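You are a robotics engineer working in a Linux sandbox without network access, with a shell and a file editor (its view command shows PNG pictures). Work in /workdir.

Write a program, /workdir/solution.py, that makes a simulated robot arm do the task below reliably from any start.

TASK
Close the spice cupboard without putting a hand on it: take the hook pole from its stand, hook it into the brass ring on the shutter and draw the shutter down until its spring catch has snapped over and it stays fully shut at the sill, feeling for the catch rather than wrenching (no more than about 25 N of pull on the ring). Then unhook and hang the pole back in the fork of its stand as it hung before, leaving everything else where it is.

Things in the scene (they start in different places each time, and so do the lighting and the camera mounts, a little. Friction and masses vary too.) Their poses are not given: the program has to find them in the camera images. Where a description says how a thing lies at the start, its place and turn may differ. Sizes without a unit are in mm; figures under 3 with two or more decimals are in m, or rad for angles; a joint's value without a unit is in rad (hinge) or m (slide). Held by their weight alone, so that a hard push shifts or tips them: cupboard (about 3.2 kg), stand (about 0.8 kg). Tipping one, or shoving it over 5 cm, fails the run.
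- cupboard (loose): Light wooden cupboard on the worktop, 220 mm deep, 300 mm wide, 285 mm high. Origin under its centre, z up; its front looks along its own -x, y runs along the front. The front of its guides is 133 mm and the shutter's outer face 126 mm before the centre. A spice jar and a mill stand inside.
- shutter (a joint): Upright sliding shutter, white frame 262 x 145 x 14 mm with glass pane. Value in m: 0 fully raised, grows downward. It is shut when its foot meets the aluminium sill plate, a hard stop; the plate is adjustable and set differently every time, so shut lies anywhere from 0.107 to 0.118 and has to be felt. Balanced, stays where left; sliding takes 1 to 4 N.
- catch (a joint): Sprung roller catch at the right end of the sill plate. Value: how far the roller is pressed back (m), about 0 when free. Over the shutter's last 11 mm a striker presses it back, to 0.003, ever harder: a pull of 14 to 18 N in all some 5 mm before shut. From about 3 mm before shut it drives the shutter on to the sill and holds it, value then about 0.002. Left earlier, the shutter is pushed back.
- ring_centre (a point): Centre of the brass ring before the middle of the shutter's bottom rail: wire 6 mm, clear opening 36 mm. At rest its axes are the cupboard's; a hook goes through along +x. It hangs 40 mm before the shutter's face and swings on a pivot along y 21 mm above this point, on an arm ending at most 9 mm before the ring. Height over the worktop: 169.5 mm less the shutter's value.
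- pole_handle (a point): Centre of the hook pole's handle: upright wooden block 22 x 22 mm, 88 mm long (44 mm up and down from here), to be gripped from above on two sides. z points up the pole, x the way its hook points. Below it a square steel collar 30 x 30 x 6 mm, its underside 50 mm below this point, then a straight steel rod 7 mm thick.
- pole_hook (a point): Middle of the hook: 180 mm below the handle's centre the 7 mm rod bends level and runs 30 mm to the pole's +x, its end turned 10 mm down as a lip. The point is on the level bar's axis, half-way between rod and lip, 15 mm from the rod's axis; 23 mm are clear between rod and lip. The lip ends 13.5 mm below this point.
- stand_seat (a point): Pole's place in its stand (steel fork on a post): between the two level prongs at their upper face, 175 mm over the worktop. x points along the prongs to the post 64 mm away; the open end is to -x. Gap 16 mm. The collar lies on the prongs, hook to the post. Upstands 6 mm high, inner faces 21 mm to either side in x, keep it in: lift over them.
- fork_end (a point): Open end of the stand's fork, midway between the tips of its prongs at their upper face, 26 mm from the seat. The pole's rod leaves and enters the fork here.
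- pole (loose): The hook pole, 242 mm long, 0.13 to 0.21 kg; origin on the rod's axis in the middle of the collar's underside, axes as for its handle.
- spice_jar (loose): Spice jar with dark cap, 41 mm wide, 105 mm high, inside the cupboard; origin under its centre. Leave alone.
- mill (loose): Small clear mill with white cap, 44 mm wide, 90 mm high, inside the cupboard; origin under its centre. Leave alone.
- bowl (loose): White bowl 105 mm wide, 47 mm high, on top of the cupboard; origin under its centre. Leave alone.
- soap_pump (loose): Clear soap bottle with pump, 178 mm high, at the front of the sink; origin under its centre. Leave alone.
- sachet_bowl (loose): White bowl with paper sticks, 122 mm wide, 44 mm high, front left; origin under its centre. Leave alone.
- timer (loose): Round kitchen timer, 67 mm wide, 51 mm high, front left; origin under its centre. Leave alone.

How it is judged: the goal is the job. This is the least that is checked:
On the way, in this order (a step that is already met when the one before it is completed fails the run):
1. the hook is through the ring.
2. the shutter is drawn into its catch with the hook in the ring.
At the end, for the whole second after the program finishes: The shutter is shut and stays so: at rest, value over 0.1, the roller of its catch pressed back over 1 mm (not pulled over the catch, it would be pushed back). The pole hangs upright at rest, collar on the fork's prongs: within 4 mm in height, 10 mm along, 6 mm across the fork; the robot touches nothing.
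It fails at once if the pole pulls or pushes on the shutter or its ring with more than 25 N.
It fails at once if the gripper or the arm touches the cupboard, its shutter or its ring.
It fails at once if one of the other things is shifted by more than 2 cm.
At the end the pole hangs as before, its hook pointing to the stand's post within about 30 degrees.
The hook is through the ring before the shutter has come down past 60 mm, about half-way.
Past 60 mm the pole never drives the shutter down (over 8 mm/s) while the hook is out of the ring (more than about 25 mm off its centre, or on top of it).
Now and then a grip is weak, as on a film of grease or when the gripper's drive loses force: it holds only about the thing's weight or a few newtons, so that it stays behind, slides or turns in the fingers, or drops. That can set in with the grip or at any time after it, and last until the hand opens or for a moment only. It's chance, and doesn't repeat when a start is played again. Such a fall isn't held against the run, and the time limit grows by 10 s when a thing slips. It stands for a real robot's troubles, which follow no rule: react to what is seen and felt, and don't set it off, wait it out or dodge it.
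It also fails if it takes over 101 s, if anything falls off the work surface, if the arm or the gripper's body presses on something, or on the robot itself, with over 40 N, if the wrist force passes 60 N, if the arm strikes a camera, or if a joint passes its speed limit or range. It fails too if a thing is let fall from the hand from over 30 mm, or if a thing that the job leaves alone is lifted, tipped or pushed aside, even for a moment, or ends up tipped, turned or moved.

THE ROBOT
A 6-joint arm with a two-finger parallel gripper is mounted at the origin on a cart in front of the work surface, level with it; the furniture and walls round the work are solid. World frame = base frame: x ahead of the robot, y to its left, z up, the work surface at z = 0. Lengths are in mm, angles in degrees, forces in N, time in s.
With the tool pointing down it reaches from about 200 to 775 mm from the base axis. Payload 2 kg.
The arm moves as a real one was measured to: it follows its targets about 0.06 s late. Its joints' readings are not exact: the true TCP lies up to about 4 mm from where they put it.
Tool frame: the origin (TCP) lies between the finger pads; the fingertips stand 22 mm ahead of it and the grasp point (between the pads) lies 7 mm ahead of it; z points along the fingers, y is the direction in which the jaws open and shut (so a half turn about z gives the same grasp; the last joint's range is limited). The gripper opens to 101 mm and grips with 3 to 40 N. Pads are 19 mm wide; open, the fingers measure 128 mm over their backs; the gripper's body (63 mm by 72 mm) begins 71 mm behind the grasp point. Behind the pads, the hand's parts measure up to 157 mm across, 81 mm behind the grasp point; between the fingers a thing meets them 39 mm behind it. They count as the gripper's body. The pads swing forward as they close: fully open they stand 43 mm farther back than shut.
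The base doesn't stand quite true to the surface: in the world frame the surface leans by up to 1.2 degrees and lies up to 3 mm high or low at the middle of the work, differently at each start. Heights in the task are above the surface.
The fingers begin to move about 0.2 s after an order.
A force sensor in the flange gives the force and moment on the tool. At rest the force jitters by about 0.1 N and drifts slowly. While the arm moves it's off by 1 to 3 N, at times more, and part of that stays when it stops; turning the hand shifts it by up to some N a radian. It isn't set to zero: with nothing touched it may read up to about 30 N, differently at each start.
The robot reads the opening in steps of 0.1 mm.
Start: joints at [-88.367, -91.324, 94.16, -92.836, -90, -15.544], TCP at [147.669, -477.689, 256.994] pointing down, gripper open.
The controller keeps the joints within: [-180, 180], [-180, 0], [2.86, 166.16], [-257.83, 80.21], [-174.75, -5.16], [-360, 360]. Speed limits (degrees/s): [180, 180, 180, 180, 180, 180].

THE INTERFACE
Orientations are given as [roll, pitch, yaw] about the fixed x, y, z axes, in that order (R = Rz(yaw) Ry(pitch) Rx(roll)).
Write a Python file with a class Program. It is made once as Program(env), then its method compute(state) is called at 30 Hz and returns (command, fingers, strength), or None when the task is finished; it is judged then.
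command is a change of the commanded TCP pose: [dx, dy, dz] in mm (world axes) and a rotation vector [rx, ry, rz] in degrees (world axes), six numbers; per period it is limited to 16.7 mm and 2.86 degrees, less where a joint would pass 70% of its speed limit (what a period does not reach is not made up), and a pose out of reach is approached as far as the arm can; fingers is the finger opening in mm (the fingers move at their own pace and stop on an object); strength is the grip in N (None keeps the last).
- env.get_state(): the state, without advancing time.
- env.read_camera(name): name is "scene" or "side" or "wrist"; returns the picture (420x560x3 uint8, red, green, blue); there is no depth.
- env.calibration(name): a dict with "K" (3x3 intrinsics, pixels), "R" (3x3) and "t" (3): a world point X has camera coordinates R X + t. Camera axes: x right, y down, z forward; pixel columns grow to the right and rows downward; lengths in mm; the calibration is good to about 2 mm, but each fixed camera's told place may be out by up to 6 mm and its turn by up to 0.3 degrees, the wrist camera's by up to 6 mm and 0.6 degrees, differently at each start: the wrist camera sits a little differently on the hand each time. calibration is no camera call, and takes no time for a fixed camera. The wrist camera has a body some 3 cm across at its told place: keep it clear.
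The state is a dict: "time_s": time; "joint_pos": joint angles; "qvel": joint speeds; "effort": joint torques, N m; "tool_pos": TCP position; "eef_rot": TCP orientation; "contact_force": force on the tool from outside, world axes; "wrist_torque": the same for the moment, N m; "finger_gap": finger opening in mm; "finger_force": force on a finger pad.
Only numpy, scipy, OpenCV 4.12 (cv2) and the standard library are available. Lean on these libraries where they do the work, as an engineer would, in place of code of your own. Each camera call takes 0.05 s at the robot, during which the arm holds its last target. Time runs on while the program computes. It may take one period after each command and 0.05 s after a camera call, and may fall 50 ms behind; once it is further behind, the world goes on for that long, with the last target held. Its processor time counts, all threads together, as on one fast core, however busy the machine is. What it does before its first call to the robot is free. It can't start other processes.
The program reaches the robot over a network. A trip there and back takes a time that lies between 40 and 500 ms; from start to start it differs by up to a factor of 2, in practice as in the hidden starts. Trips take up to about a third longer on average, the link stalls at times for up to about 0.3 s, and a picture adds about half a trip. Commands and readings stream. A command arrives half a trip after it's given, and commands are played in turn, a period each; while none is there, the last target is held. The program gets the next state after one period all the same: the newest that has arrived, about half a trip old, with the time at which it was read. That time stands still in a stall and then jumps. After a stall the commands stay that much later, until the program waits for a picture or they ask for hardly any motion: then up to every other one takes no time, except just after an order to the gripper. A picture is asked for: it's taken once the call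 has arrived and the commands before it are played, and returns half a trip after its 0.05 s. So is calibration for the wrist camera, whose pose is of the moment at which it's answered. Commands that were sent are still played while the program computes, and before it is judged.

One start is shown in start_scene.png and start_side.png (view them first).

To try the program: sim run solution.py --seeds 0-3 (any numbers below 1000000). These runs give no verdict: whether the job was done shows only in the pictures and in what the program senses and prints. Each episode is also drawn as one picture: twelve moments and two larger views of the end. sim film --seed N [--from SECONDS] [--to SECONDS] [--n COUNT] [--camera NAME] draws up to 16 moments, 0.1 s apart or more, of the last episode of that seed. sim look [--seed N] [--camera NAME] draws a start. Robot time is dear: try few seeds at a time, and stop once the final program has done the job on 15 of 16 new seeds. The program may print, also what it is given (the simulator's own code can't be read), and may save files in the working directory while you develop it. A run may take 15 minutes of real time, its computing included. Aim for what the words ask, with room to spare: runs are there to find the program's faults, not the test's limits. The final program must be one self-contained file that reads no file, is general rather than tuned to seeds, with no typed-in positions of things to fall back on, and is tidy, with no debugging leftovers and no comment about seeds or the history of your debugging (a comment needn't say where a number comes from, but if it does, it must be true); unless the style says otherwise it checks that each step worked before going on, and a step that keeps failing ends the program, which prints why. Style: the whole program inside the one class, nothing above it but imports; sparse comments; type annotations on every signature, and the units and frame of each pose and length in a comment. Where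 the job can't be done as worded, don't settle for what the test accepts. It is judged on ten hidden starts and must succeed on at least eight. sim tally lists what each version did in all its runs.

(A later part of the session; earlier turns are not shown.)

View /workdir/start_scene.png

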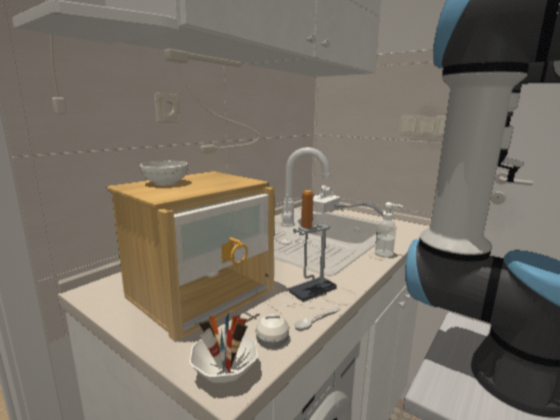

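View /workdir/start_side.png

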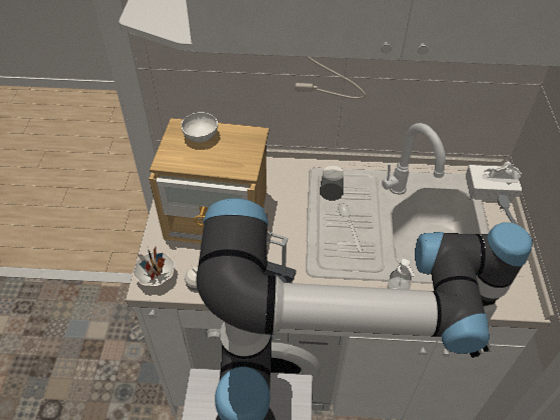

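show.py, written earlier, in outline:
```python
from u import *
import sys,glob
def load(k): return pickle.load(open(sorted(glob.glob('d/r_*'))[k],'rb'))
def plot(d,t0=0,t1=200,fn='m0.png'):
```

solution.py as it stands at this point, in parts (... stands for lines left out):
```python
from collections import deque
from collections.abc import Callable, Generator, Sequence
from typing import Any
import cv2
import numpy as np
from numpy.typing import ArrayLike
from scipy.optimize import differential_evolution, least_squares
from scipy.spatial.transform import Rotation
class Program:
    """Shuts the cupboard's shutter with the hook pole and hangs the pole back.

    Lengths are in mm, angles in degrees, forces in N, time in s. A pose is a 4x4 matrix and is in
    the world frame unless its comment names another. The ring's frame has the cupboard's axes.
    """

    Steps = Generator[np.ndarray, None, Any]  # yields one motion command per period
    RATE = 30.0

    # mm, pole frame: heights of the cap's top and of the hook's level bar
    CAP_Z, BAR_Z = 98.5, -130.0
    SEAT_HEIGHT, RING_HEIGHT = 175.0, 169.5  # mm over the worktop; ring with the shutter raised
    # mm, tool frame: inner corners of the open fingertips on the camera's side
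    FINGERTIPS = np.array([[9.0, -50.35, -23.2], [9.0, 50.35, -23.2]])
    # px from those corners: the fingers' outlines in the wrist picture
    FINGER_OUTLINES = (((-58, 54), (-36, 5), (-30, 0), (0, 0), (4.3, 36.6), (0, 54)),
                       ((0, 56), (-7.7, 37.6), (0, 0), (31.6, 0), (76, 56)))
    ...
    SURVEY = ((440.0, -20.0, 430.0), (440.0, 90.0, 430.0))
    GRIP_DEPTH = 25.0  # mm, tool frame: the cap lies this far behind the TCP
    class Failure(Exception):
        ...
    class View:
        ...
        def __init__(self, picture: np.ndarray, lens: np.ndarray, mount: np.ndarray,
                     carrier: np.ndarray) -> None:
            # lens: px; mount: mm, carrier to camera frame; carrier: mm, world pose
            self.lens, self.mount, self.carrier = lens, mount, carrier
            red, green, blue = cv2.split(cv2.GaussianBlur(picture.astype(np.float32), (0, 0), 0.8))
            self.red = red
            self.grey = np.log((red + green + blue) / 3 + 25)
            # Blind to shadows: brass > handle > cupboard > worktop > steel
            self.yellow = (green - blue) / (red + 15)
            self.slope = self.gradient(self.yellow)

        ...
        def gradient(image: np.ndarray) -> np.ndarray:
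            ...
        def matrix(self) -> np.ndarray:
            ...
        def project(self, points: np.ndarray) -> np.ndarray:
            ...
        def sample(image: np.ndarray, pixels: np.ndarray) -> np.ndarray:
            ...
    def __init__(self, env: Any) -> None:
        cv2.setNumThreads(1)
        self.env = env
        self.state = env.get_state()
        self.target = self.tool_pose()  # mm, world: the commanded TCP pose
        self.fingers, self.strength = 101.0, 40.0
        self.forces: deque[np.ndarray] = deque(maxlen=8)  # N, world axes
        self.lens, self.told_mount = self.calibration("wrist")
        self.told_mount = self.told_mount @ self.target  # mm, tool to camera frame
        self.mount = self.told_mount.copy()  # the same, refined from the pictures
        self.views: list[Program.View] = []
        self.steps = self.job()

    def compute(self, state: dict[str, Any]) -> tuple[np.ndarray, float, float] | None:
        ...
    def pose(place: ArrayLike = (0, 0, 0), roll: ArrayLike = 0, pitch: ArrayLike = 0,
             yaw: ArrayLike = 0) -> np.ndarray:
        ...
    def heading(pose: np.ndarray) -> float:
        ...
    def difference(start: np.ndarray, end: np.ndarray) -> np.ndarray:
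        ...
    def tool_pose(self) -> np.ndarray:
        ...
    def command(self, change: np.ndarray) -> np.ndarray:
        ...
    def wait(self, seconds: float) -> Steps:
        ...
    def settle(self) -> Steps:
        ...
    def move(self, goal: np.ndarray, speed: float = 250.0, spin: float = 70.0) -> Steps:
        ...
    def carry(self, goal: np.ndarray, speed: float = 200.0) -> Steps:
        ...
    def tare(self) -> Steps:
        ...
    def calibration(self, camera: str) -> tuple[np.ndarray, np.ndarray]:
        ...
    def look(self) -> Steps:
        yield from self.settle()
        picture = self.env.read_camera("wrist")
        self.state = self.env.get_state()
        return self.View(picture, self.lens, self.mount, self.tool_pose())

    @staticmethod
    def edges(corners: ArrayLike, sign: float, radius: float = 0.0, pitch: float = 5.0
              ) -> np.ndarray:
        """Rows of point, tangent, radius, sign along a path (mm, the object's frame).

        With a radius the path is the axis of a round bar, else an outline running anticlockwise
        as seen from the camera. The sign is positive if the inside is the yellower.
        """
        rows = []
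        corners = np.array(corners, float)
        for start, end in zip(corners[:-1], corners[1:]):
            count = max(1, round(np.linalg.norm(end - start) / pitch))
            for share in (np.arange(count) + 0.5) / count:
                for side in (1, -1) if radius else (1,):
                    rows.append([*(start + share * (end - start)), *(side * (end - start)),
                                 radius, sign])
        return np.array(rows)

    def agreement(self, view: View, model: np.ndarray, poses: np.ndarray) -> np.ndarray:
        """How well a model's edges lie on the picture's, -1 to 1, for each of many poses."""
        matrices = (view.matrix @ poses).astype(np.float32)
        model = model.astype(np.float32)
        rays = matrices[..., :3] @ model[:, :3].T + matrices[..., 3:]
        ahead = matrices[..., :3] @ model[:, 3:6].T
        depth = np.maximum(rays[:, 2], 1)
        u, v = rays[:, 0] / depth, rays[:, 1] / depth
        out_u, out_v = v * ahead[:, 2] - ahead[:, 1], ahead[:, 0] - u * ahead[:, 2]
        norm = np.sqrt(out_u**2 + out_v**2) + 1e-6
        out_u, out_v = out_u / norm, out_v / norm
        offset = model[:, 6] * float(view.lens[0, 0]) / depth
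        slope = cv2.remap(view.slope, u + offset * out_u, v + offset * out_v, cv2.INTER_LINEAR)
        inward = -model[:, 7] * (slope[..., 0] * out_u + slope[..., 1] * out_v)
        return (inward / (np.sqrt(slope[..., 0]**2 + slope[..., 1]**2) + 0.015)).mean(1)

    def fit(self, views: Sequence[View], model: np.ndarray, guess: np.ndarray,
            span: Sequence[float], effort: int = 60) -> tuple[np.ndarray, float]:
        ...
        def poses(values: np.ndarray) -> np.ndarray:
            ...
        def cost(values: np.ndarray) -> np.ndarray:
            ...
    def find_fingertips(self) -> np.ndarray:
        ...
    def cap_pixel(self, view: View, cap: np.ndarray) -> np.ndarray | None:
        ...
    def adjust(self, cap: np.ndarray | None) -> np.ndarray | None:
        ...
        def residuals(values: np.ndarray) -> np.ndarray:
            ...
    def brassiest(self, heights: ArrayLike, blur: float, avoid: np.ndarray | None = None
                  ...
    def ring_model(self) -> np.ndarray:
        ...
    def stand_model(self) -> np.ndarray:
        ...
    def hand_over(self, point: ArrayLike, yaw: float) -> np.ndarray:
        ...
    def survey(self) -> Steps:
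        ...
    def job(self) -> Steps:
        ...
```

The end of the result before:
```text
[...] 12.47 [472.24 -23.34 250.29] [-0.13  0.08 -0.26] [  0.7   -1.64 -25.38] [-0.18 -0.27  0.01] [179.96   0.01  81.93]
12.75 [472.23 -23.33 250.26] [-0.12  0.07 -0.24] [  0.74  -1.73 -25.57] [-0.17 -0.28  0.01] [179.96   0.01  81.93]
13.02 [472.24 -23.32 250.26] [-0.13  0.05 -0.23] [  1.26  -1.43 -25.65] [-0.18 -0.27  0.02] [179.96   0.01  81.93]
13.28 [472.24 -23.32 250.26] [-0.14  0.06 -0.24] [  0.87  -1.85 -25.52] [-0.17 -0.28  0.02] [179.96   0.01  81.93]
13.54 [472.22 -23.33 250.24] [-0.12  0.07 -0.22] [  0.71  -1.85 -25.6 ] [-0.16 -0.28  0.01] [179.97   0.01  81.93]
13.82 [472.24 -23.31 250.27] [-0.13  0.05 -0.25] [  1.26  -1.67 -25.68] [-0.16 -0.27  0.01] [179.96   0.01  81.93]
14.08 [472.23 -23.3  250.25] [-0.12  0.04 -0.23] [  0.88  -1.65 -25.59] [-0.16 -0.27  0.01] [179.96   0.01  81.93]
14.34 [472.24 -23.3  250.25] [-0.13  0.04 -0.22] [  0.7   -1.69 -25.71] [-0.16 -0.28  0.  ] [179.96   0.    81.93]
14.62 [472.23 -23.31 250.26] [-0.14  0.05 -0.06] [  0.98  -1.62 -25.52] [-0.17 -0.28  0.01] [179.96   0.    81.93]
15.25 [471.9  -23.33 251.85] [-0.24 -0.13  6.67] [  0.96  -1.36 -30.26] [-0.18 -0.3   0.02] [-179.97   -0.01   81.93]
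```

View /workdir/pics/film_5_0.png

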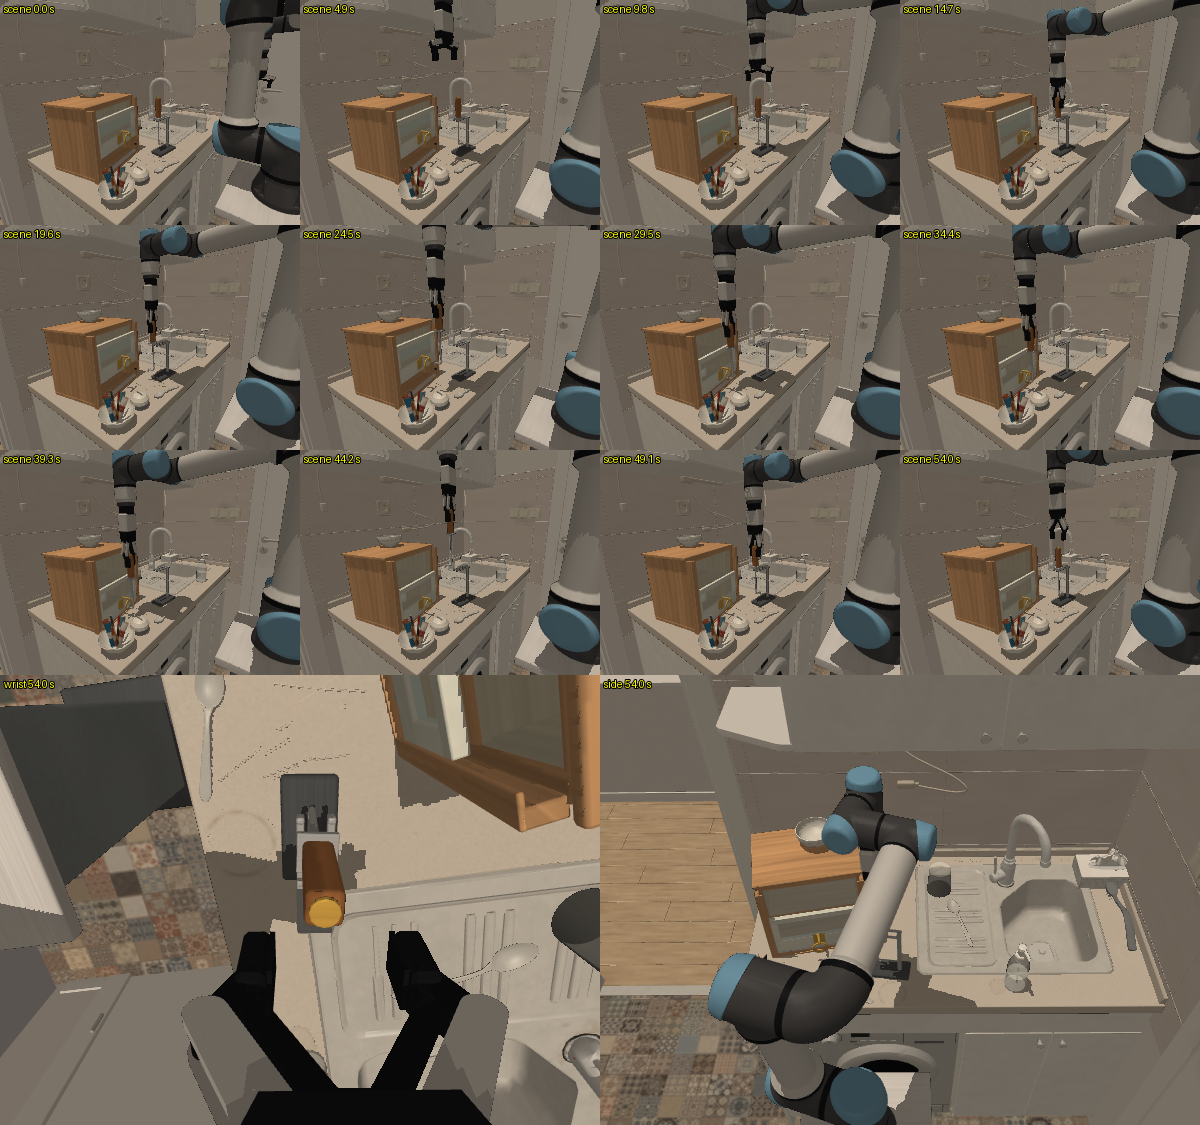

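```bash
cd /workdir; cat > off1.py <<'E'
from show import *
import time
from solution import Program
np.set_printoptions(precision=2,suppress=True,linewidth=170)
def mk(d):
    class E:
        def get_state(s): return d['log'][0][0]
        def calibration(s,c): return d['cal'][c]
    p=Program(E());p.mount[:]=d['attr']['mount'];p.told_mount=d['attr']['told_mount'];return p
def overlay(im,v,model,T,k=4,box=(230,90,160,270)):
    x,y,w,h=box
    c=up(((im[y:y+h,x:x+w]/255.)**.6*255).astype(np.uint8),k)
    P=model[:,:3]@T[:3,:3].T+T[:3,3];a=v.project(P);b=v.project(P+.01*model[:,3:6]@T[:3,:3].T);t=b-a;t/=np.linalg.norm(t,axis=1)[:,None]
    z=(np.c_[P,np.ones(len(P))]@v.matrix.T)[:,2]
    for q in a+np.c_[-t[:,1],t[:,0]]*(model[:,6]*v.lens[0,0]/z)[:,None]: cv2.circle(c,tuple(((q-[x,y]+.5)*k).astype(int)),2,(0,255,0),-1)
    return c
if __name__=='__main__':
  d=load(0);p=mk(d);held=d['attr']['held'];print(held)
  a=np.linspace(0,2*np.pi,21)
  M=np.vstack([p.edges(np.c_[9*np.cos(a),9*np.sin(a),98.5+0*a],1),p.edges([(-9,11,90),(-9,11,8)],1),p.edges([(-9,-11,8),(-9,-11,90)],1),p.edges([(-11,8,6),(-11,-8,6)],1,pitch=1.5),
   p.edges([(-15,15,0),(-15,-15,0)],-1),p.edges([(0,0,-127),(0,0,-70)],-1,3.5,10)])
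  out=[]
  for i in (7,10,13,16,19,24):
    c,im,st=d['shots'][i];v=p.View(im,p.lens,p.mount,np.eye(4))
    T,m=p.fit([v],M,held,(10,2,15,1,8,0),60);print(i,p.difference(held,T),m)
    out.append(overlay(im,v,M,held))
  cv2.imwrite('m.png',np.vstack([np.hstack(out[:3]),np.hstack(out[3:])]))
  for st,T,f in [l for l in d['log'] if 27.7<=l[0]['time_s']<=28.3]: print(st['tool_pos'],st['contact_force'])
E
python3 off1.py
```

View /workdir/m.png

```text
[[-1.  -0.  -0.   0. ]
 [ 0.   1.   0.  -0. ]
 [-0.   0.  -1.  73.5]
 [ 0.   0.   0.   1. ]]
7 [-2.75 -1.16 -1.27  0.89 -2.28  0.02] 0.577134370803833
10 [-1.34 -0.27 -1.65  0.01 -1.6   0.  ] 0.6710352897644043
13 [-1.73 -0.24 -0.98  0.12 -1.61  0.  ] 0.6587350964546204
16 [-1.3  -0.13 -1.8  -0.04 -1.77 -0.  ] 0.7125764489173889
19 [-0.78 -0.38 -3.1   0.04 -2.    0.  ] 0.7139183282852173
24 [-2.73  0.16 -0.98 -0.22 -2.07 -0.  ] 0.5927165746688843
[490.25 141.95 334.39] [ 16.76   4.04 -30.41]
[490.25 141.95 333.47] [ 16.48   3.5  -30.13]
[490.24 141.96 332.21] [ 16.33   3.74 -30.04]
[490.26 141.95 331.24] [ 16.63   4.07 -29.74]
[490.25 141.98 329.55] [ 16.33   4.12 -29.73]
[490.25 141.94 327.79] [ 16.49   3.98 -30.29]
[490.26 141.95 326.72] [ 17.34   3.14 -30.02]
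[490.23 141.96 325.6 ] [ 15.82   3.07 -30.05]
[490.24 141.98 323.76] [ 16.13   3.53 -30.39]
[490.25 142.   321.87] [ 17.3    4.29 -28.14]
[490.31 141.98 321.15] [ 16.91   4.38 -27.41]
[490.29 142.03 319.99] [ 17.34   3.8  -27.95]
[490.29 142.01 318.  ] [ 17.21   4.01 -27.92]
[490.28 142.02 316.4 ] [ 16.53   4.83 -28.3 ]
[490.27 142.04 313.97] [ 16.5    3.88 -28.96]
[490.27 142.04 312.72] [ 16.27   4.89 -28.42]
[490.3  142.03 311.1 ] [ 16.2    4.04 -29.06]
[490.29 142.02 309.02] [ 16.04   4.4  -28.08]
```

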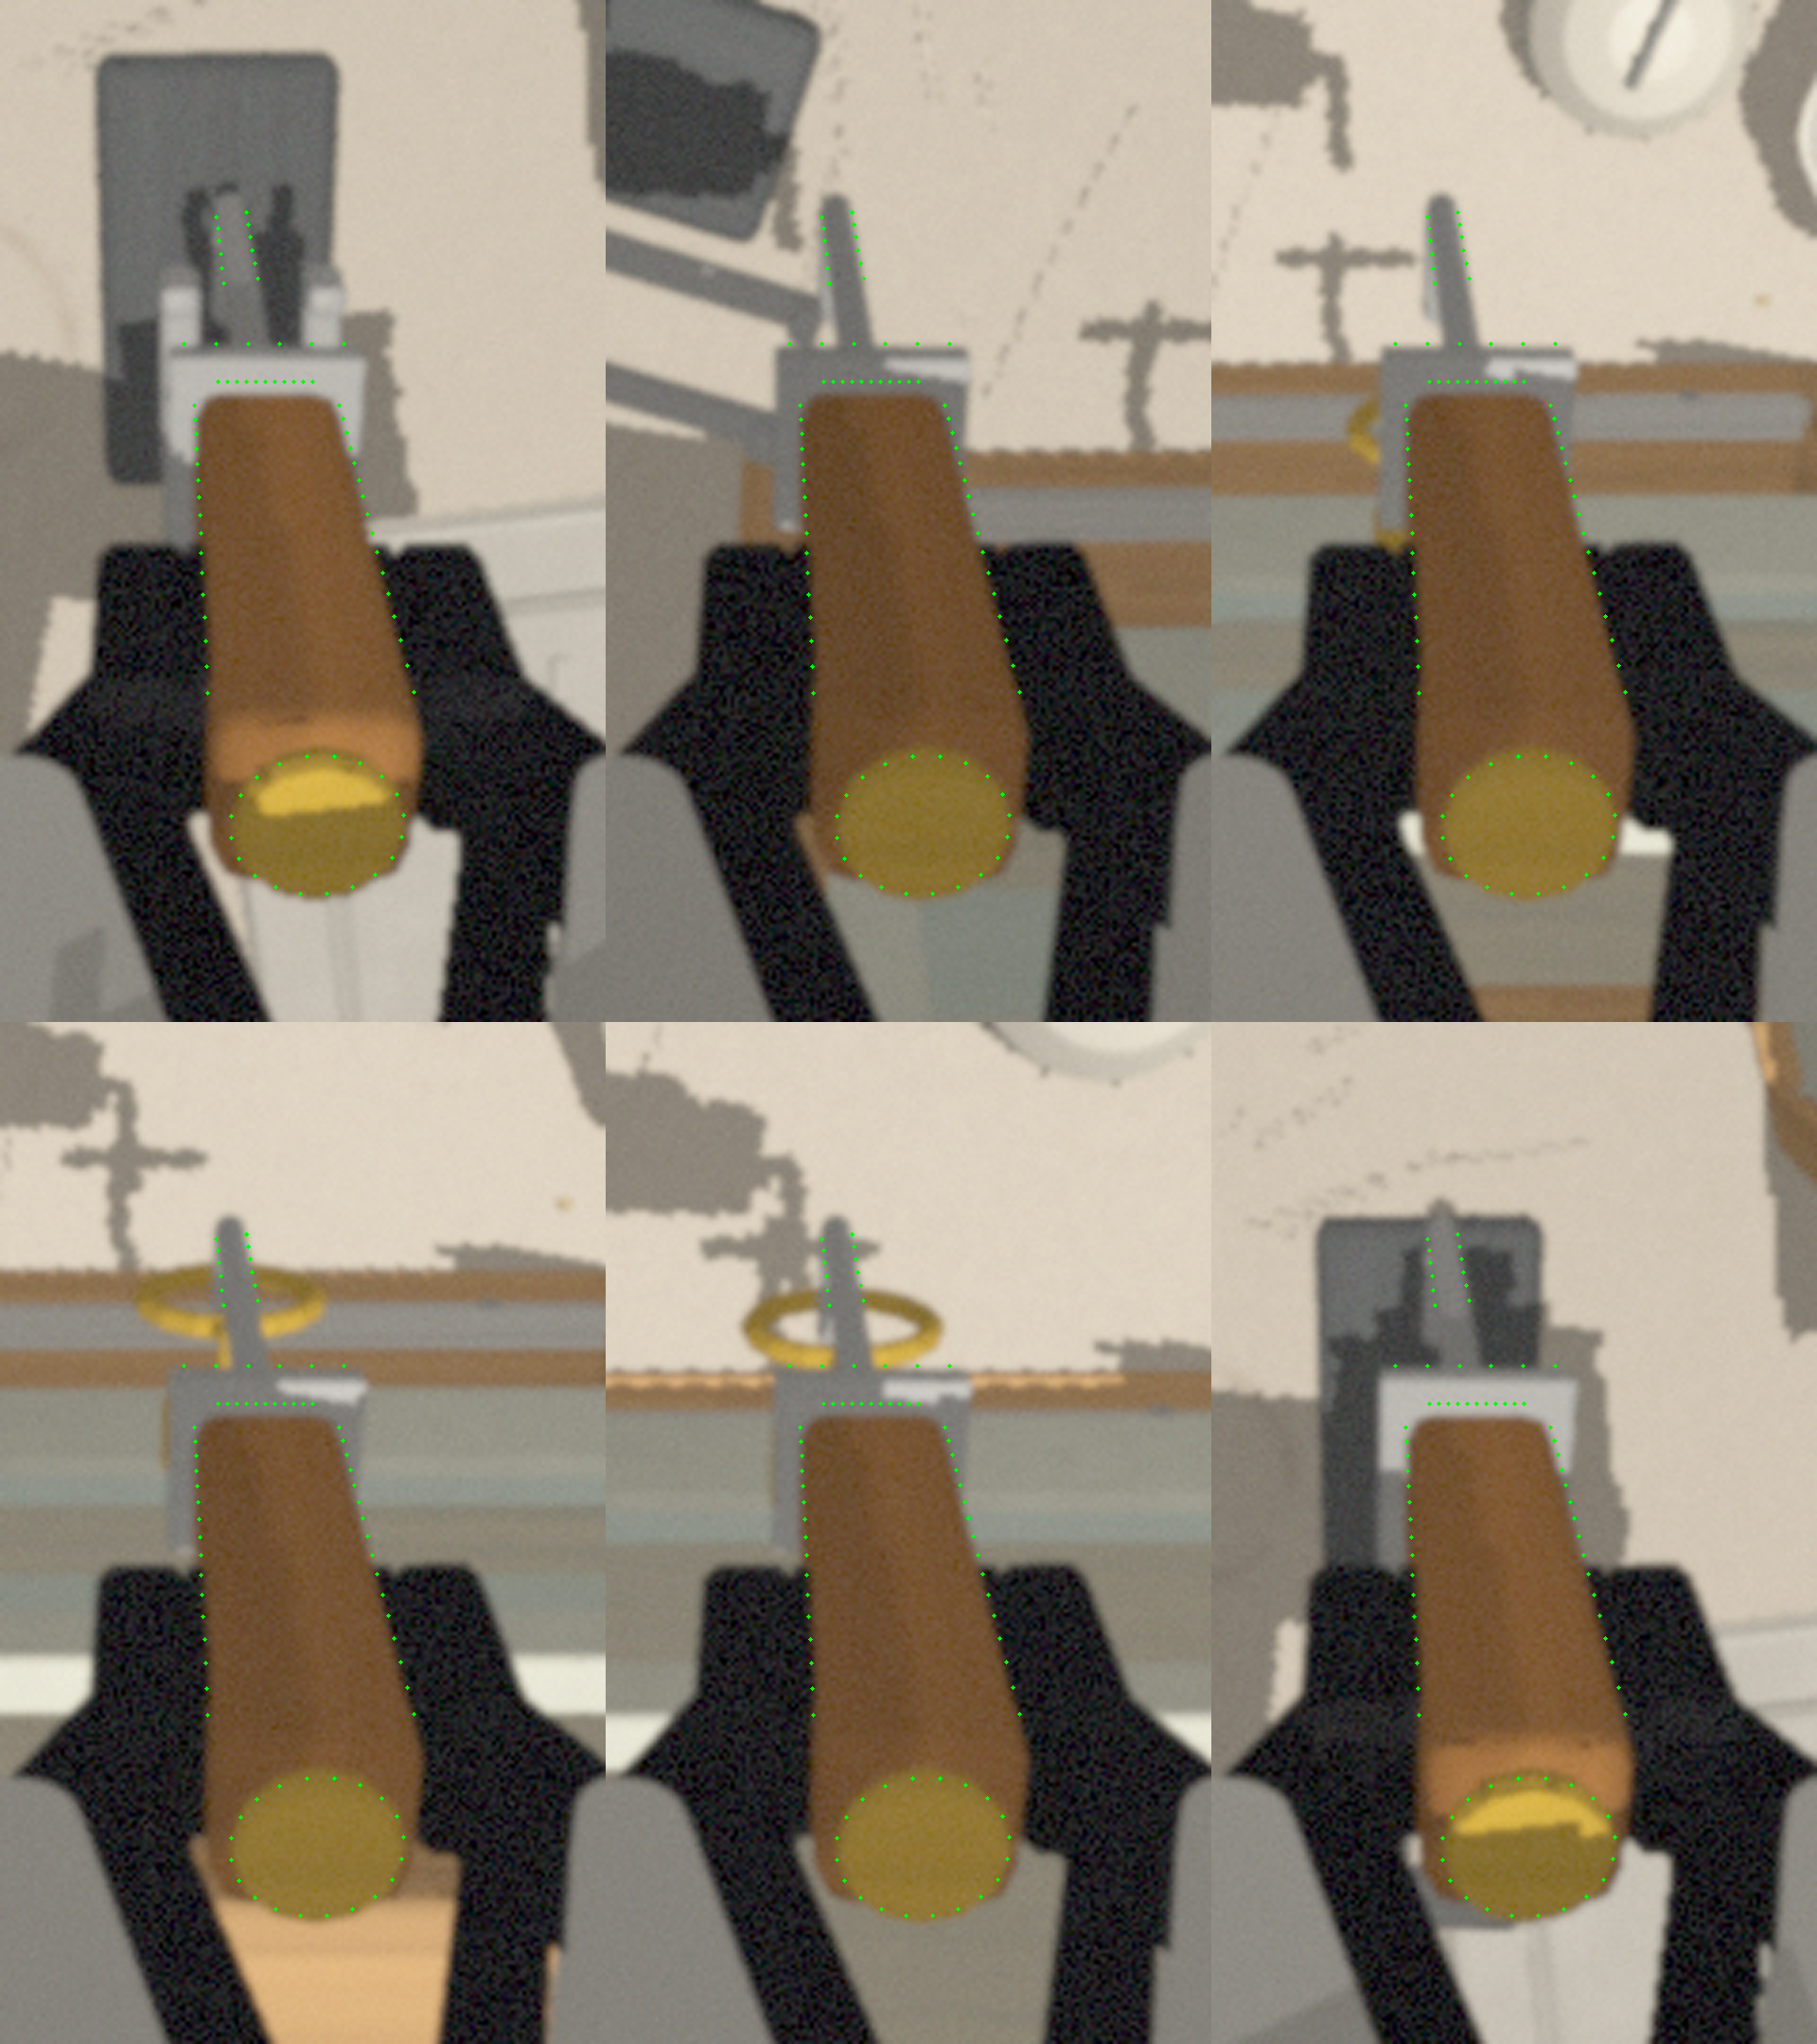

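```bash
cd /workdir; cat > extra.txt <<'E'

_B0 = Program
class Program(_B0):
    def job(self):
        yield from self.survey()
        print('LAYOUT', (np.linalg.inv(self.ring)@self.seat)[:3,3], self.heading(self.seat)-self.heading(self.ring))
        self.fingers = 26
        yield from self.wait(0.5)
        g=self.hand_over(self.cap - [0, 0, self.GRIP_DEPTH], self.heading(self.seat))
        for dx,dz,a in ((0,0,0),(0,-10,0),(0,-28,0),(5,0,7),(-4,4,-7),(3,-15,-12),(0,-10,15)):
            yield from self.move(g@self.pose((dx,0,dz),pitch=a),100)
            yield from self.look()
        yield from self.move(g@self.pose((0,0,-80)))
E
cat solution.py extra.txt wrap.txt > dev.py; sim run dev.py --seeds 16; sim run dev.py --seeds 23;  sim run dev.py --seeds 19; ls d
```

```text
seed 16: ran (20.95 s, 0.27 s of it while the program computed)
  peaks (forces smoothed over 0.04 s; joint_speed as a share of its limit): {'wrist_N': 2.2, 'joint_speed': 0.57}
  printed:
    adjust 0 [-1.58  3.15 -1.65 -0.08 -0.    0.21] 0.37
    adjust 2 [ -1.52   3.13  -1.65  -0.08  -0.02   0.26 482.35  41.84 274.62] 0.24
    ring [558.   47.  148.5] [538.9  44.6 154.1] -2.5703636261914067 0.5497978925704956
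    stand [483.   40.8 176.1] -103.77690796437189 0.2693408131599426
    adjust 6 [ -1.51   2.67  -1.5   -0.28  -0.02   0.3  481.33  41.87 274.92] 0.4
    stand [482.   40.8 176.4] -104.31353444792913 0.23735611140727997
    ring [539.3  45.3 150.7] -2.70350409797146 0.4839920997619629
    foot [543.9  45.1   1.4] -3.2181700090828915 0.5916715860366821
    LAYOUT [-56.98  -7.68  25.75] -101.09536443884623
    /workdir/d/r_001_2324_626.pkl
seed 16 drawn, picture: /workdir/pics/film_6_16.png
1 run
seed 23: ran (20.45 s, 0.27 s of it while the program computed)
  peaks (forces smoothed over 0.04 s; joint_speed as a share of its limit): {'wrist_N': 1.54, 'joint_speed': 0.57}
  printed:
    adjust 0 [-0.17  2.03 -4.15 -0.07  0.04  0.2 ] 0.35
    adjust 2 [ -0.15   2.02  -4.15  -0.07   0.05   0.26 540.32  -2.02 273.61] 0.31
    ring [470.  227.  156.5] [464.3 223.3 147.7] -11.402701097970985 0.477264940738678
    stand [543.5  -6.  175.1] -95.52534402168791 0.4905301332473755
    adjust 4 [ -0.23   1.71  -3.9   -0.19   0.07   0.27 539.03  -2.01 274.69] 0.4
    stand [542.   -8.6 176.2] -95.4435051755974 0.35021424293518066
    ring [463.  222.3 147.6] -10.129323176742664 0.5510122179985046
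    foot [465.7 221.8   1.2] -9.60876929384569 0.6319607496261597
    LAYOUT [ 116.45 -214.45   28.64] -85.83473588175171
    /workdir/d/r_002_2343_167.pkl
seed 23 drawn, picture: /workdir/pics/film_7_23.png
1 run
seed 19: ran (20.26 s, 0.28 s of it while the program computed)
  peaks (forces smoothed over 0.04 s; joint_speed as a share of its limit): {'wrist_N': 2.35, 'joint_speed': 0.57}
  printed:
    adjust 0 [-3.5   0.86  1.11 -0.02 -0.03  0.5 ] 0.7
    adjust 2 [ -3.45   0.86   1.1   -0.02  -0.04   0.53 424.71 -65.25 268.89] 0.63
    ring [516.  203.  172.5] [511.1 204.2 150.5] -8.031392483507148 0.6172133684158325
    stand [428.  -65.2 170.4] -105.16143725478946 0.20828785002231598
    adjust 4 [ -3.46   1.44   0.72   0.22  -0.04   0.51 425.3  -64.76 269.77] 1.06
    stand [428.8 -64.2 171.3] -105.0034837811466 0.17365598678588867
    ring [511.7 203.7 152.4] -8.449088537966784 0.6456190347671509
    foot [517.4 202.8  -3.7] -10.682660133836512 0.7364338636398315
    LAYOUT [ -31.82 -278.61   18.9 ] -94.32082364731008
    /workdir/d/r_003_2362_89.pkl
seed 19 drawn, picture: /workdir/pics/film_8_19.png
1 run
p0_0.pkl
p0_1.pkl
p1_0.pkl
p1_1.pkl
r_000_2222_84.pkl
r_001_2324_626.pkl
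r_002_2343_167.pkl
r_003_2362_89.pkl
```

```bash
cd /workdir; cat > off2.py <<'E'
from off1 import *
ims=[]
for k in map(int,sys.argv[1:]):
  d=load(k);p=mk(d)
  for i in (0,2,4,5):
    c,im,st=d['shots'][i];v=p.View(im,p.lens,p.mount,p.pose(st['tool_pos'],*st['eef_rot']))
    o=overlay(im,v,p.stand_model(),d['attr']['seat'],1,(0,0,560,420))
    o=im[...,::-1].copy()
    for M,T in ((p.stand_model(),d['attr']['seat']),(p.ring_model(),d['attr']['ring'])):
      for q in v.project(M[:,:3]@T[:3,:3].T+T[:3,3]): cv2.circle(o,tuple(np.round(q).astype(int)),1,(0,255,0),-1)
    y=cv2.cvtColor(np.clip(v.yellow*600+40,0,255).astype(np.uint8),cv2.COLOR_GRAY2BGR)
    ims.append(np.vstack([o[:330],y[:330]]))
cv2.imwrite('m.png',np.vstack([np.hstack(ims[i:i+4]) for i in range(0,len(ims),4)]))
E
python3 off2.py 1 2 3
```

View /workdir/m.png

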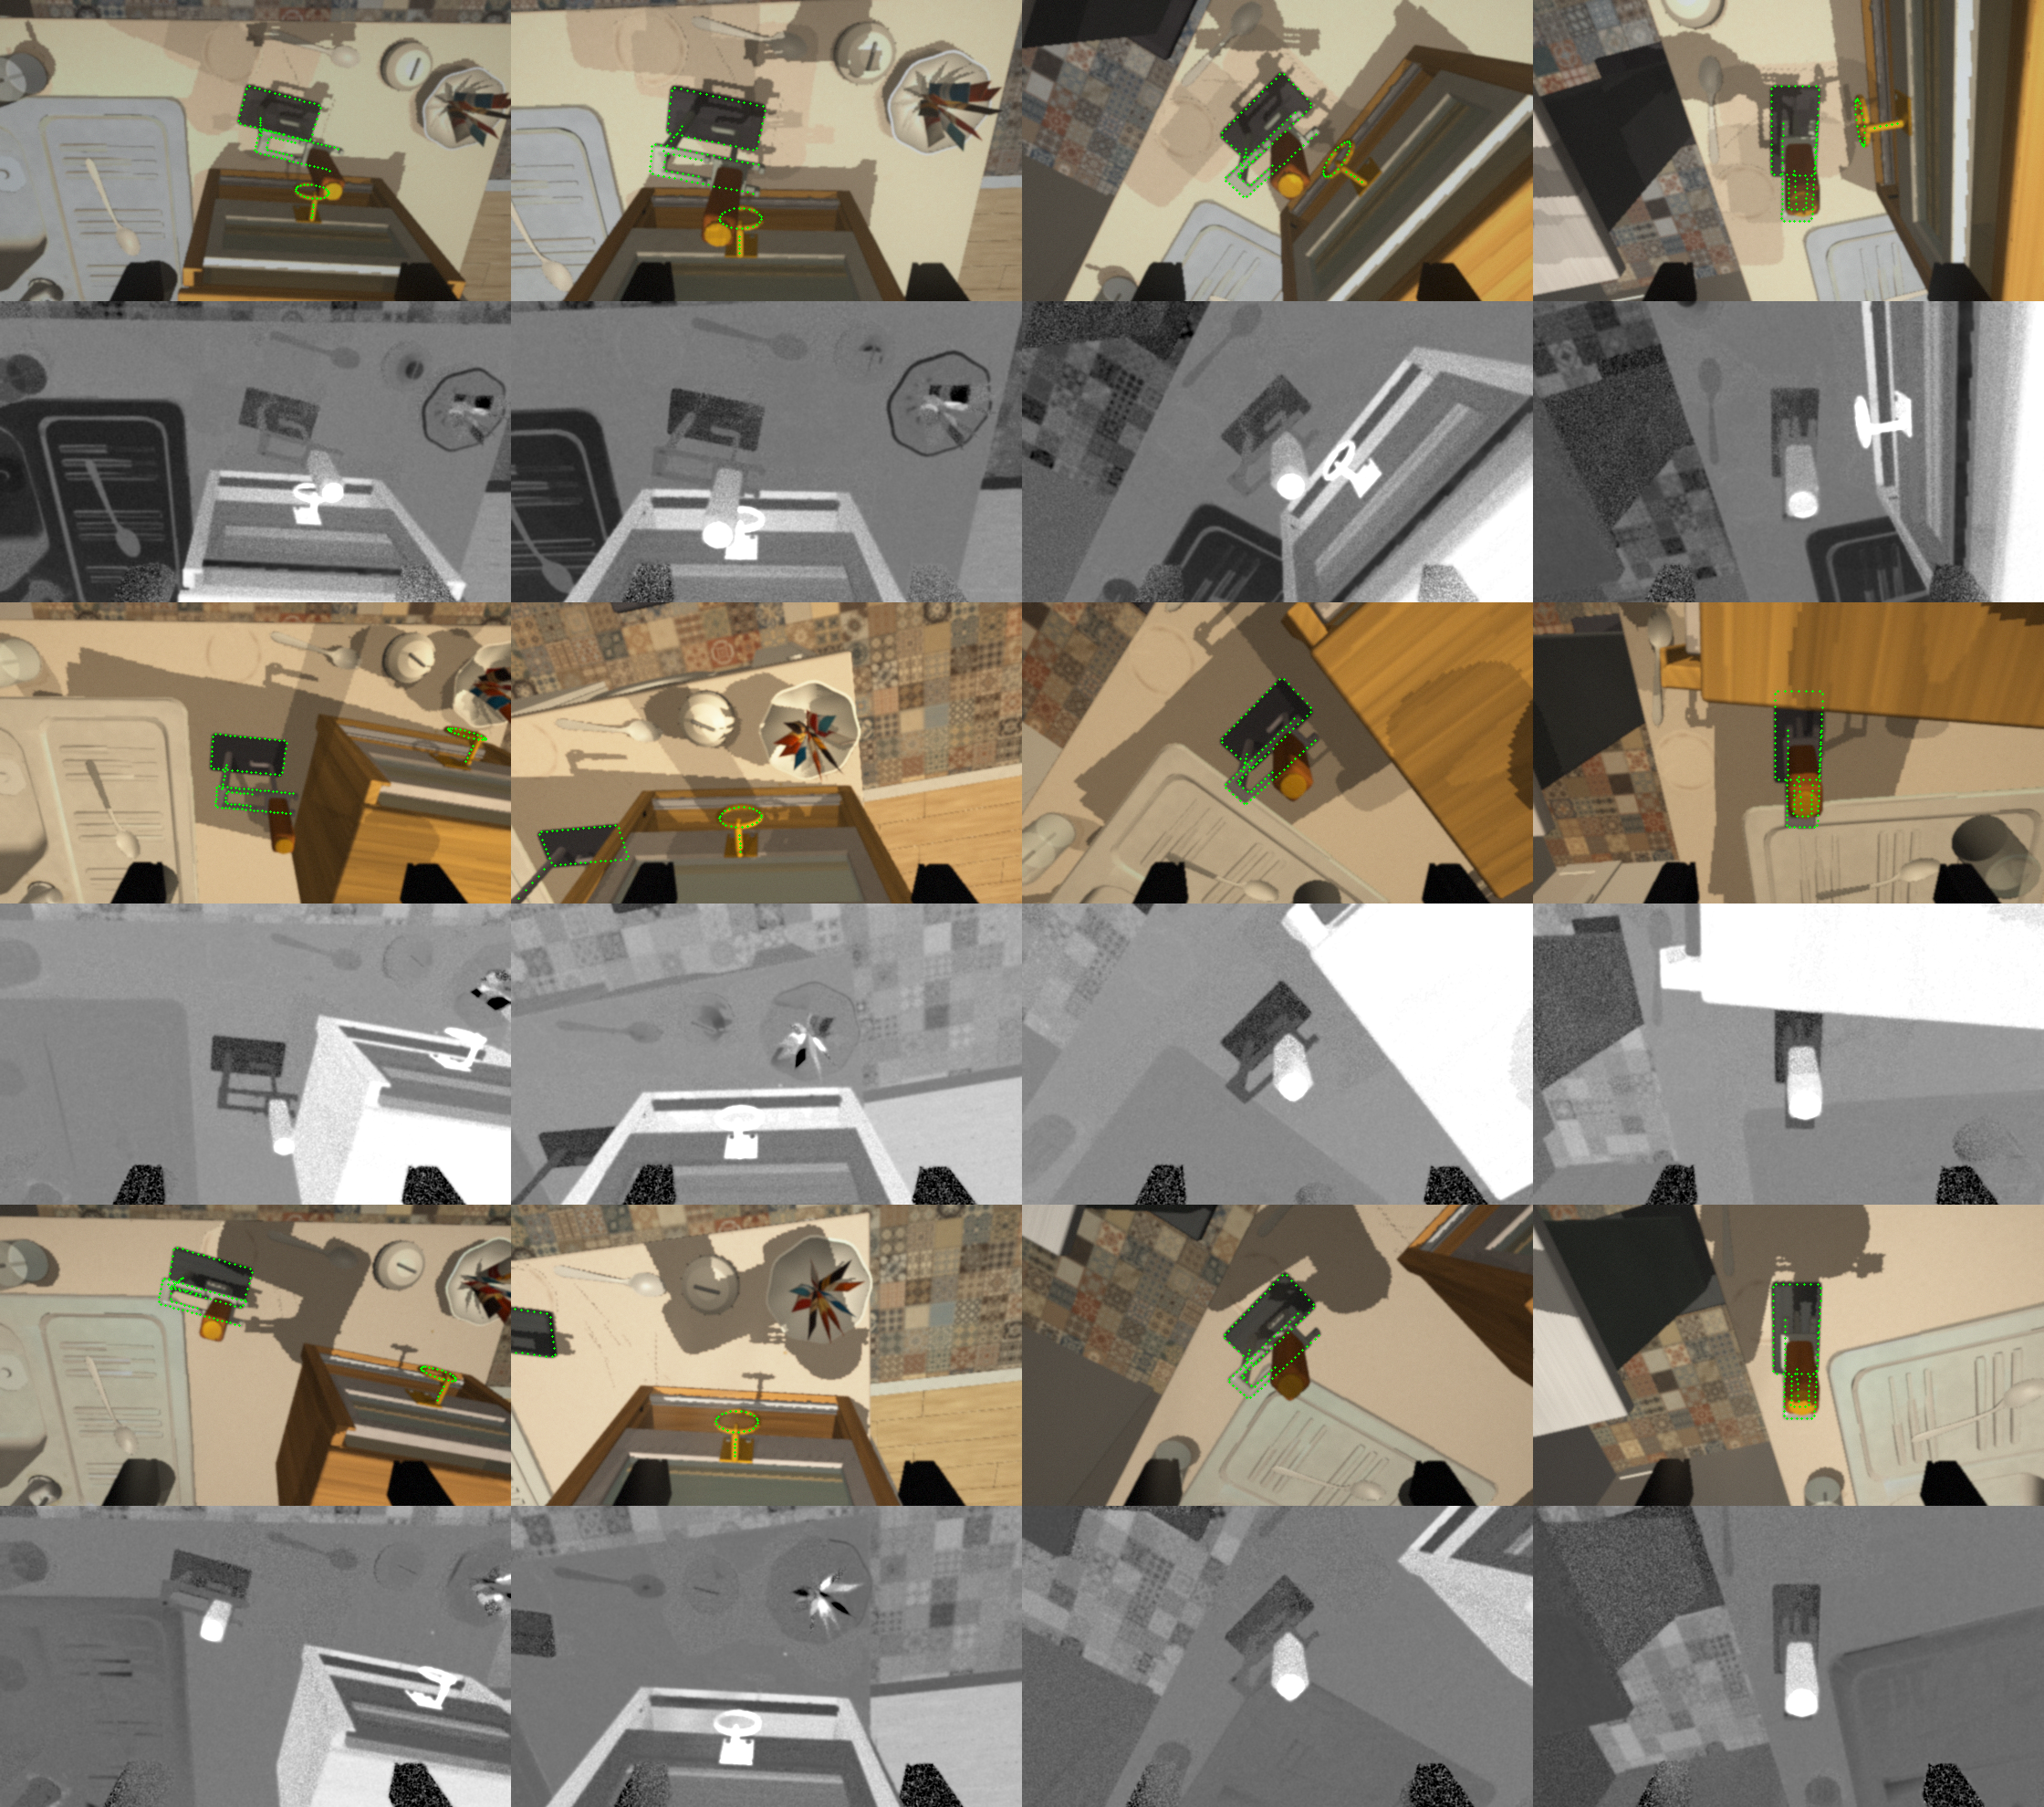

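```bash
cd /workdir; python3 - <<'E'
s=open('solution.py').read()
s=s.replace("self.slope = self.gradient(self.yellow)","self.slope = np.dstack([self.gradient(self.yellow), self.gradient(self.grey) / 4])")
s=s.replace("pitch: float = 5.0\n              )","pitch: float = 5.0,\n              grey: float = 0.0)")
s=s.replace("radius, sign])","radius, sign, grey])")
s=s.replace("""        inward = -model[:, 7] * (slope[..., 0] * out_u + slope[..., 1] * out_v)
        return (inward / (np.sqrt(slope[..., 0]**2 + slope[..., 1]**2) + 0.015)).mean(1)
""","""        across = slope[..., ::2] * out_u[..., None] + slope[..., 1::2] * out_v[..., None]
        across /= np.sqrt(slope[..., ::2]**2 + slope[..., 1::2]**2) + self.SOFT
        return (model[:, 8] * np.abs(across[..., 1]) - model[:, 7] * across[..., 0]).mean(1)
""")
s=s.replace("    RATE = 30.0\n","    RATE = 30.0\n    SOFT = 0.02\n")
open('solution.py','w').write(s)
E
cat > off3.py <<'E'
from off1 import *
a=np.linspace(0,2*np.pi,21)
for soft in (0.015,0.04):
 Program.SOFT=soft
 print('soft',soft)
 for k in (0,1,2,3):
  d=load(k);p=mk(d);E=p.edges
  V=[p.View(im,p.lens,p.mount,p.pose(st['tool_pos'],*st['eef_rot'])) for c,im,st in d['shots']]
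  SM=np.vstack([E([(-27,-29.5,-166),(91,-29.5,-166),(91,29.5,-166),(-27,29.5,-166),(-27,-29.5,-166)],-.6,pitch=8,grey=.6),
    E([(-26,-14,-2),(69,-14,-2),(69,14,-2),(-26,14,-2)],-1,grey=.4),E([(24,8,-2),(57,8,-2),(57,-8,-2),(24,-8,-2)],-1,grey=.4),E([(64,0,-120),(64,0,-20)],-1,5.5,15,grey=.4)])
  t=time.process_time()
  seat,m=p.fit(V[:5],SM,d['attr']['seat'],(8,8,0,1.6,1.6,4),50)
  cap=d['attr']['cap']
  print(k,'cap in seat',(np.linalg.inv(seat)@np.r_[cap,1])[:3],Rot.from_matrix(seat[:3,:3]).as_euler('xyz',degrees=True),round(m,2),round(time.process_time()-t,2))
  pole=seat.copy();pole[:3,3]=cap-98.5*seat[:3,2]
  M=np.vstack([E(np.c_[9.2*np.cos(a),9.2*np.sin(a),98.5+0*a],1,pitch=1.5),E([(-8,10.8,88),(-8,10.8,10)],1),E([(-8,-10.8,10),(-8,-10.8,88)],1),E([(-9.5,7,6.5),(-9.5,-7,6.5)],1,pitch=1.5),
   E([(-15,15,0),(-15,-15,0)],-.6,pitch=3,grey=.6),E([(0,0,-127),(0,0,-80)],-.6,3.5,15,grey=.6),E([(0,-1.5,-130),(0,1.5,-130)],-.6,3.5,.5,grey=.6)[1::2]])
  for i in ((7,9,10,13,16,18,19,22,24) if k==0 else range(6,13)):
    v=V[i];true=np.linalg.inv(v.carrier)@pole if k else d['attr']['held'];v.carrier=np.eye(4)
    t=time.process_time()
    T,m=p.fit([v],M,p.pose((0,0,0),180,0,180),(0,0,0,0,0,0)[:0]+(0,0,0,0,0,1e-3),5) if 0 else (None,0)
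    G=p.pose((0,0,18),180,0,180)
    M2=M.copy();M2[:,2]-=73.5
    T,m=p.fit([v],M2,G,(14,0,28,0,25,0),150)
    T,m=p.fit([v],M2,T,(3,2,5,1.5,3,0),40);T=T@p.pose((0,0,-73.5))
    e=np.linalg.inv(true)@T
    print('  ',i,'collar',e[:3,3],'hook',(e@[20,0,-130,1])[:3]-[20,0,-130],p.difference(np.eye(4),e)[3:5],round(m,2),round(time.process_time()-t,2))
E
python3 off3.py
```

```text
soft 0.015
0 cap in seat [-0.03  0.02 98.5 ] [ -0.3   -0.11 -98.04] 0.54 0.04
   7 collar [ 0.33 -0.02  1.49] hook [2.4  0.08 1.82] [ 0.04 -0.92] 0.66 0.04
   9 collar [ 1.25 -0.31 -0.2 ] hook [ 2.83 -0.97  0.05] [-0.29 -0.69] 0.67 0.05
   10 collar [-0.07 -0.27  1.53] hook [ 1.57 -0.49  1.79] [-0.1  -0.72] 0.72 0.04
   13 collar [ 0.34 -0.12  0.67] hook [ 1.47 -0.38  0.85] [-0.12 -0.5 ] 0.71 0.05
   16 collar [ 0.34 -0.13  0.75] hook [ 1.83 -0.39  0.98] [-0.11 -0.66] 0.71 0.05
   18 collar [-0.92 -0.29  2.7 ] hook [ 1.1  -0.31  3.03] [-0.01 -0.89] 0.74 0.05
   19 collar [-0.34 -0.29  2.12] hook [ 1.64 -0.46  2.44] [-0.07 -0.88] 0.74 0.05
   22 collar [ 0.2  -0.15  0.74] hook [ 1.55 -0.31  0.96] [-0.07 -0.59] 0.71 0.05
   24 collar [ 0.94 -0.64 -0.72] hook [ 1.41 -1.94 -0.65] [-0.57 -0.21] 0.68 0.04
1 cap in seat [ 1.73 -1.12 98.48] [  -0.34   -0.7  -104.32] 0.43 0.04
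   6 collar [ 3.68 -0.75 -1.25] hook [ 7.33 -1.59 -0.63] [-0.37 -1.61] 0.53 0.05
   7 collar [ 2.72 -0.92  0.56] hook [ 7.02 -1.89  1.3 ] [-0.43 -1.9 ] 0.51 0.05
   8 collar [ 3.14 -0.65 -1.18] hook [ 6.35 -1.51 -0.64] [-0.38 -1.42] 0.53 0.05
   9 collar [ 2.34 -1.   -4.18] hook [ 1.58 -2.19 -4.29] [-0.52  0.34] 0.53 0.04
   10 collar [ 2.04 -0.85  0.83] hook [ 6.03 -1.59  1.51] [-0.32 -1.76] 0.5 0.05
   11 collar [ 4.91 -0.45 -6.88] hook [-0.78 -1.98 -7.62] [-0.68  2.5 ] 0.54 0.05
   12 collar [ 2.05 -0.92 -9.1 ] hook [-0.63 -2.43 -9.47] [-0.66  1.18] 0.56 0.05
2 cap in seat [-2.91 -1.94 98.59] [  0.6   -0.96 -95.96] 0.57 0.04
   6 collar [ 2.43 -0.77 -0.46] hook [ 5.32 -0.98  0.02] [-0.18 -1.27] 0.6 0.04
   7 collar [ 3.02 -0.6  -1.52] hook [ 5.56 -0.59 -1.11] [-0.08 -1.12] 0.6 0.04
   8 collar [ 3.83 -0.86 -2.06] hook [ 7.22 -1.64 -1.49] [-0.43 -1.5 ] 0.64 0.05
   9 collar [ 2.94 -0.44 -3.33] hook [ 3.96 -0.38 -3.17] [-0.06 -0.45] 0.61 0.05
   10 collar [15.55  0.84  0.7 ] hook [35.66  2.48  5.45] [ 0.58 -9.02] 0.57 0.05
   11 collar [18.09  1.19 -1.8 ] hook [37.78  3.27  2.82] [ 0.78 -8.82] 0.51 0.05
   12 collar [ 2.75 -1.14 -6.26] hook [ 2.72 -2.53 -6.26] [-0.69  0.02] 0.62 0.05
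3 cap in seat [ 0.15 -3.28 98.49] [  -0.18    0.39 -104.34] 0.33 0.04
   6 collar [ 2.26  0.38 -0.03] hook [5.09 0.36 0.44] [ 0.1  -1.25] 0.6 0.04
   7 collar [ 2.6   0.75 -1.86] hook [ 4.04  1.38 -1.62] [ 0.38 -0.64] 0.6 0.04
   8 collar [ 3.    0.68 -3.62] hook [ 3.7   1.02 -3.51] [ 0.26 -0.31] 0.59 0.04
   9 collar [ 0.79  0.57 -3.08] hook [-1.05  0.78 -3.35] [0.19 0.81] 0.59 0.05
   10 collar [0.53 0.64 2.34] hook [4.   0.91 2.92] [ 0.23 -1.53] 0.6 0.05
   11 collar [ 3.79  0.76 -1.91] hook [ 4.04  1.06 -1.87] [ 0.23 -0.11] 0.6 0.04
   12 collar [ 1.1  -0.22 -5.13] hook [-0.71 -1.15 -5.4 ] [-0.31  0.79] 0.6 0.05
soft 0.04
0 cap in seat [ 0.15  0.23 98.5 ] [ -0.26  -0.04 -98.07] 0.32 0.03
   7 collar [ 0.18 -0.18  1.19] hook [ 1.8  -0.35  1.45] [-0.07 -0.72] 0.48 0.05
   9 collar [ 1.27 -0.09 -0.13] hook [ 2.88 -0.35  0.13] [-0.11 -0.71] 0.48 0.05
   10 collar [-0.09 -0.21  1.59] hook [ 1.6  -0.49  1.86] [-0.12 -0.75] 0.51 0.05
   13 collar [-0.26 -0.3   1.92] hook [ 1.57 -0.59  2.22] [-0.13 -0.81] 0.5 0.05
   16 collar [ 0.16 -0.28  1.24] hook [ 2.   -0.62  1.53] [-0.15 -0.81] 0.49 0.05
   18 collar [-0.27 -0.26  1.78] hook [ 1.46 -0.4   2.06] [-0.06 -0.76] 0.53 0.05
   19 collar [-0.29 -0.29  2.02] hook [ 1.6  -0.44  2.32] [-0.07 -0.83] 0.52 0.05
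   22 collar [-0.39 -0.26  2.23] hook [ 1.57 -0.35  2.54] [-0.04 -0.86] 0.49 0.05
   24 collar [ 0.54 -0.59  0.13] hook [ 1.31 -1.59  0.25] [-0.44 -0.34] 0.49 0.05
1 cap in seat [ 2.32 -0.95 98.47] [  -0.35   -0.9  -104.15] 0.25 0.04
   6 collar [ 3.26 -0.02 -1.28] hook [ 6.4   0.45 -0.76] [ 0.24 -1.38] 0.34 0.05
   7 collar [2.1  0.12 0.  ] hook [4.9  0.87 0.47] [ 0.36 -1.24] 0.33 0.04
   8 collar [ 2.34 -0.88 -1.39] hook [ 4.24 -2.12 -1.08] [-0.52 -0.84] 0.34 0.04
   9 collar [ 2.09 -0.82 -4.32] hook [ 0.76 -1.75 -4.52] [-0.39  0.59] 0.35 0.04
   10 collar [ 1.19 -0.04  0.98] hook [4.29 0.57 1.5 ] [ 0.29 -1.37] 0.33 0.05
   11 collar [ 4.29  0.45 -5.11] hook [ 0.73  0.8  -5.6 ] [0.18 1.57] 0.36 0.04
   12 collar [ 1.44 -0.87 -7.88] hook [-1.7  -2.27 -8.31] [-0.6   1.38] 0.38 0.04
2 cap in seat [-2.42 -1.74 98.59] [  0.61  -1.09 -95.94] 0.35 0.04
   6 collar [ 2.11 -0.79 -0.29] hook [ 4.75 -1.09  0.14] [-0.22 -1.16] 0.43 0.05
   7 collar [ 2.7  -0.71 -2.13] hook [ 4.17 -1.05 -1.89] [-0.23 -0.65] 0.42 0.05
   8 collar [ 2.72 -0.62 -1.04] hook [ 5.33 -0.84 -0.61] [-0.18 -1.15] 0.44 0.05
   9 collar [ 2.12 -0.72 -1.83] hook [ 3.27 -0.96 -1.65] [-0.19 -0.5 ] 0.44 0.05
   10 collar [ 2.49 -0.51  0.84] hook [ 7.24 -0.27  1.66] [ 0.02 -2.1 ] 0.37 0.05
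   11 collar [17.45  0.63 -2.11] hook [36.17  1.75  2.2 ] [ 0.36 -8.38] 0.36 0.05
   12 collar [ 2.04 -0.68 -4.6 ] hook [ 1.9  -1.16 -4.62] [-0.29  0.06] 0.43 0.05
3 cap in seat [ 0.97 -2.9  98.5 ] [  -0.12    0.24 -104.23] 0.21 0.05
   6 collar [ 1.04  1.01 -0.78] hook [ 1.34  1.9  -0.73] [ 0.51 -0.13] 0.42 0.05
   7 collar [ 1.97  0.89 -1.75] hook [ 2.7   1.64 -1.64] [ 0.45 -0.32] 0.41 0.05
   8 collar [ 1.9   1.15 -2.79] hook [ 1.66  2.36 -2.82] [0.65 0.11] 0.41 0.05
   9 collar [ 1.03  0.78 -1.73] hook [ 0.59  1.33 -1.79] [0.36 0.2 ] 0.41 0.06
   10 collar [0.29 0.61 2.27] hook [3.18 0.9  2.75] [ 0.25 -1.28] 0.42 0.07
   11 collar [ 2.45  0.85 -0.56] hook [ 2.83  1.35 -0.5 ] [ 0.34 -0.17] 0.42 0.06
   12 collar [ 0.8   0.56 -5.32] hook [-1.53  0.96 -5.65] [0.29 1.03] 0.41 0.06
```

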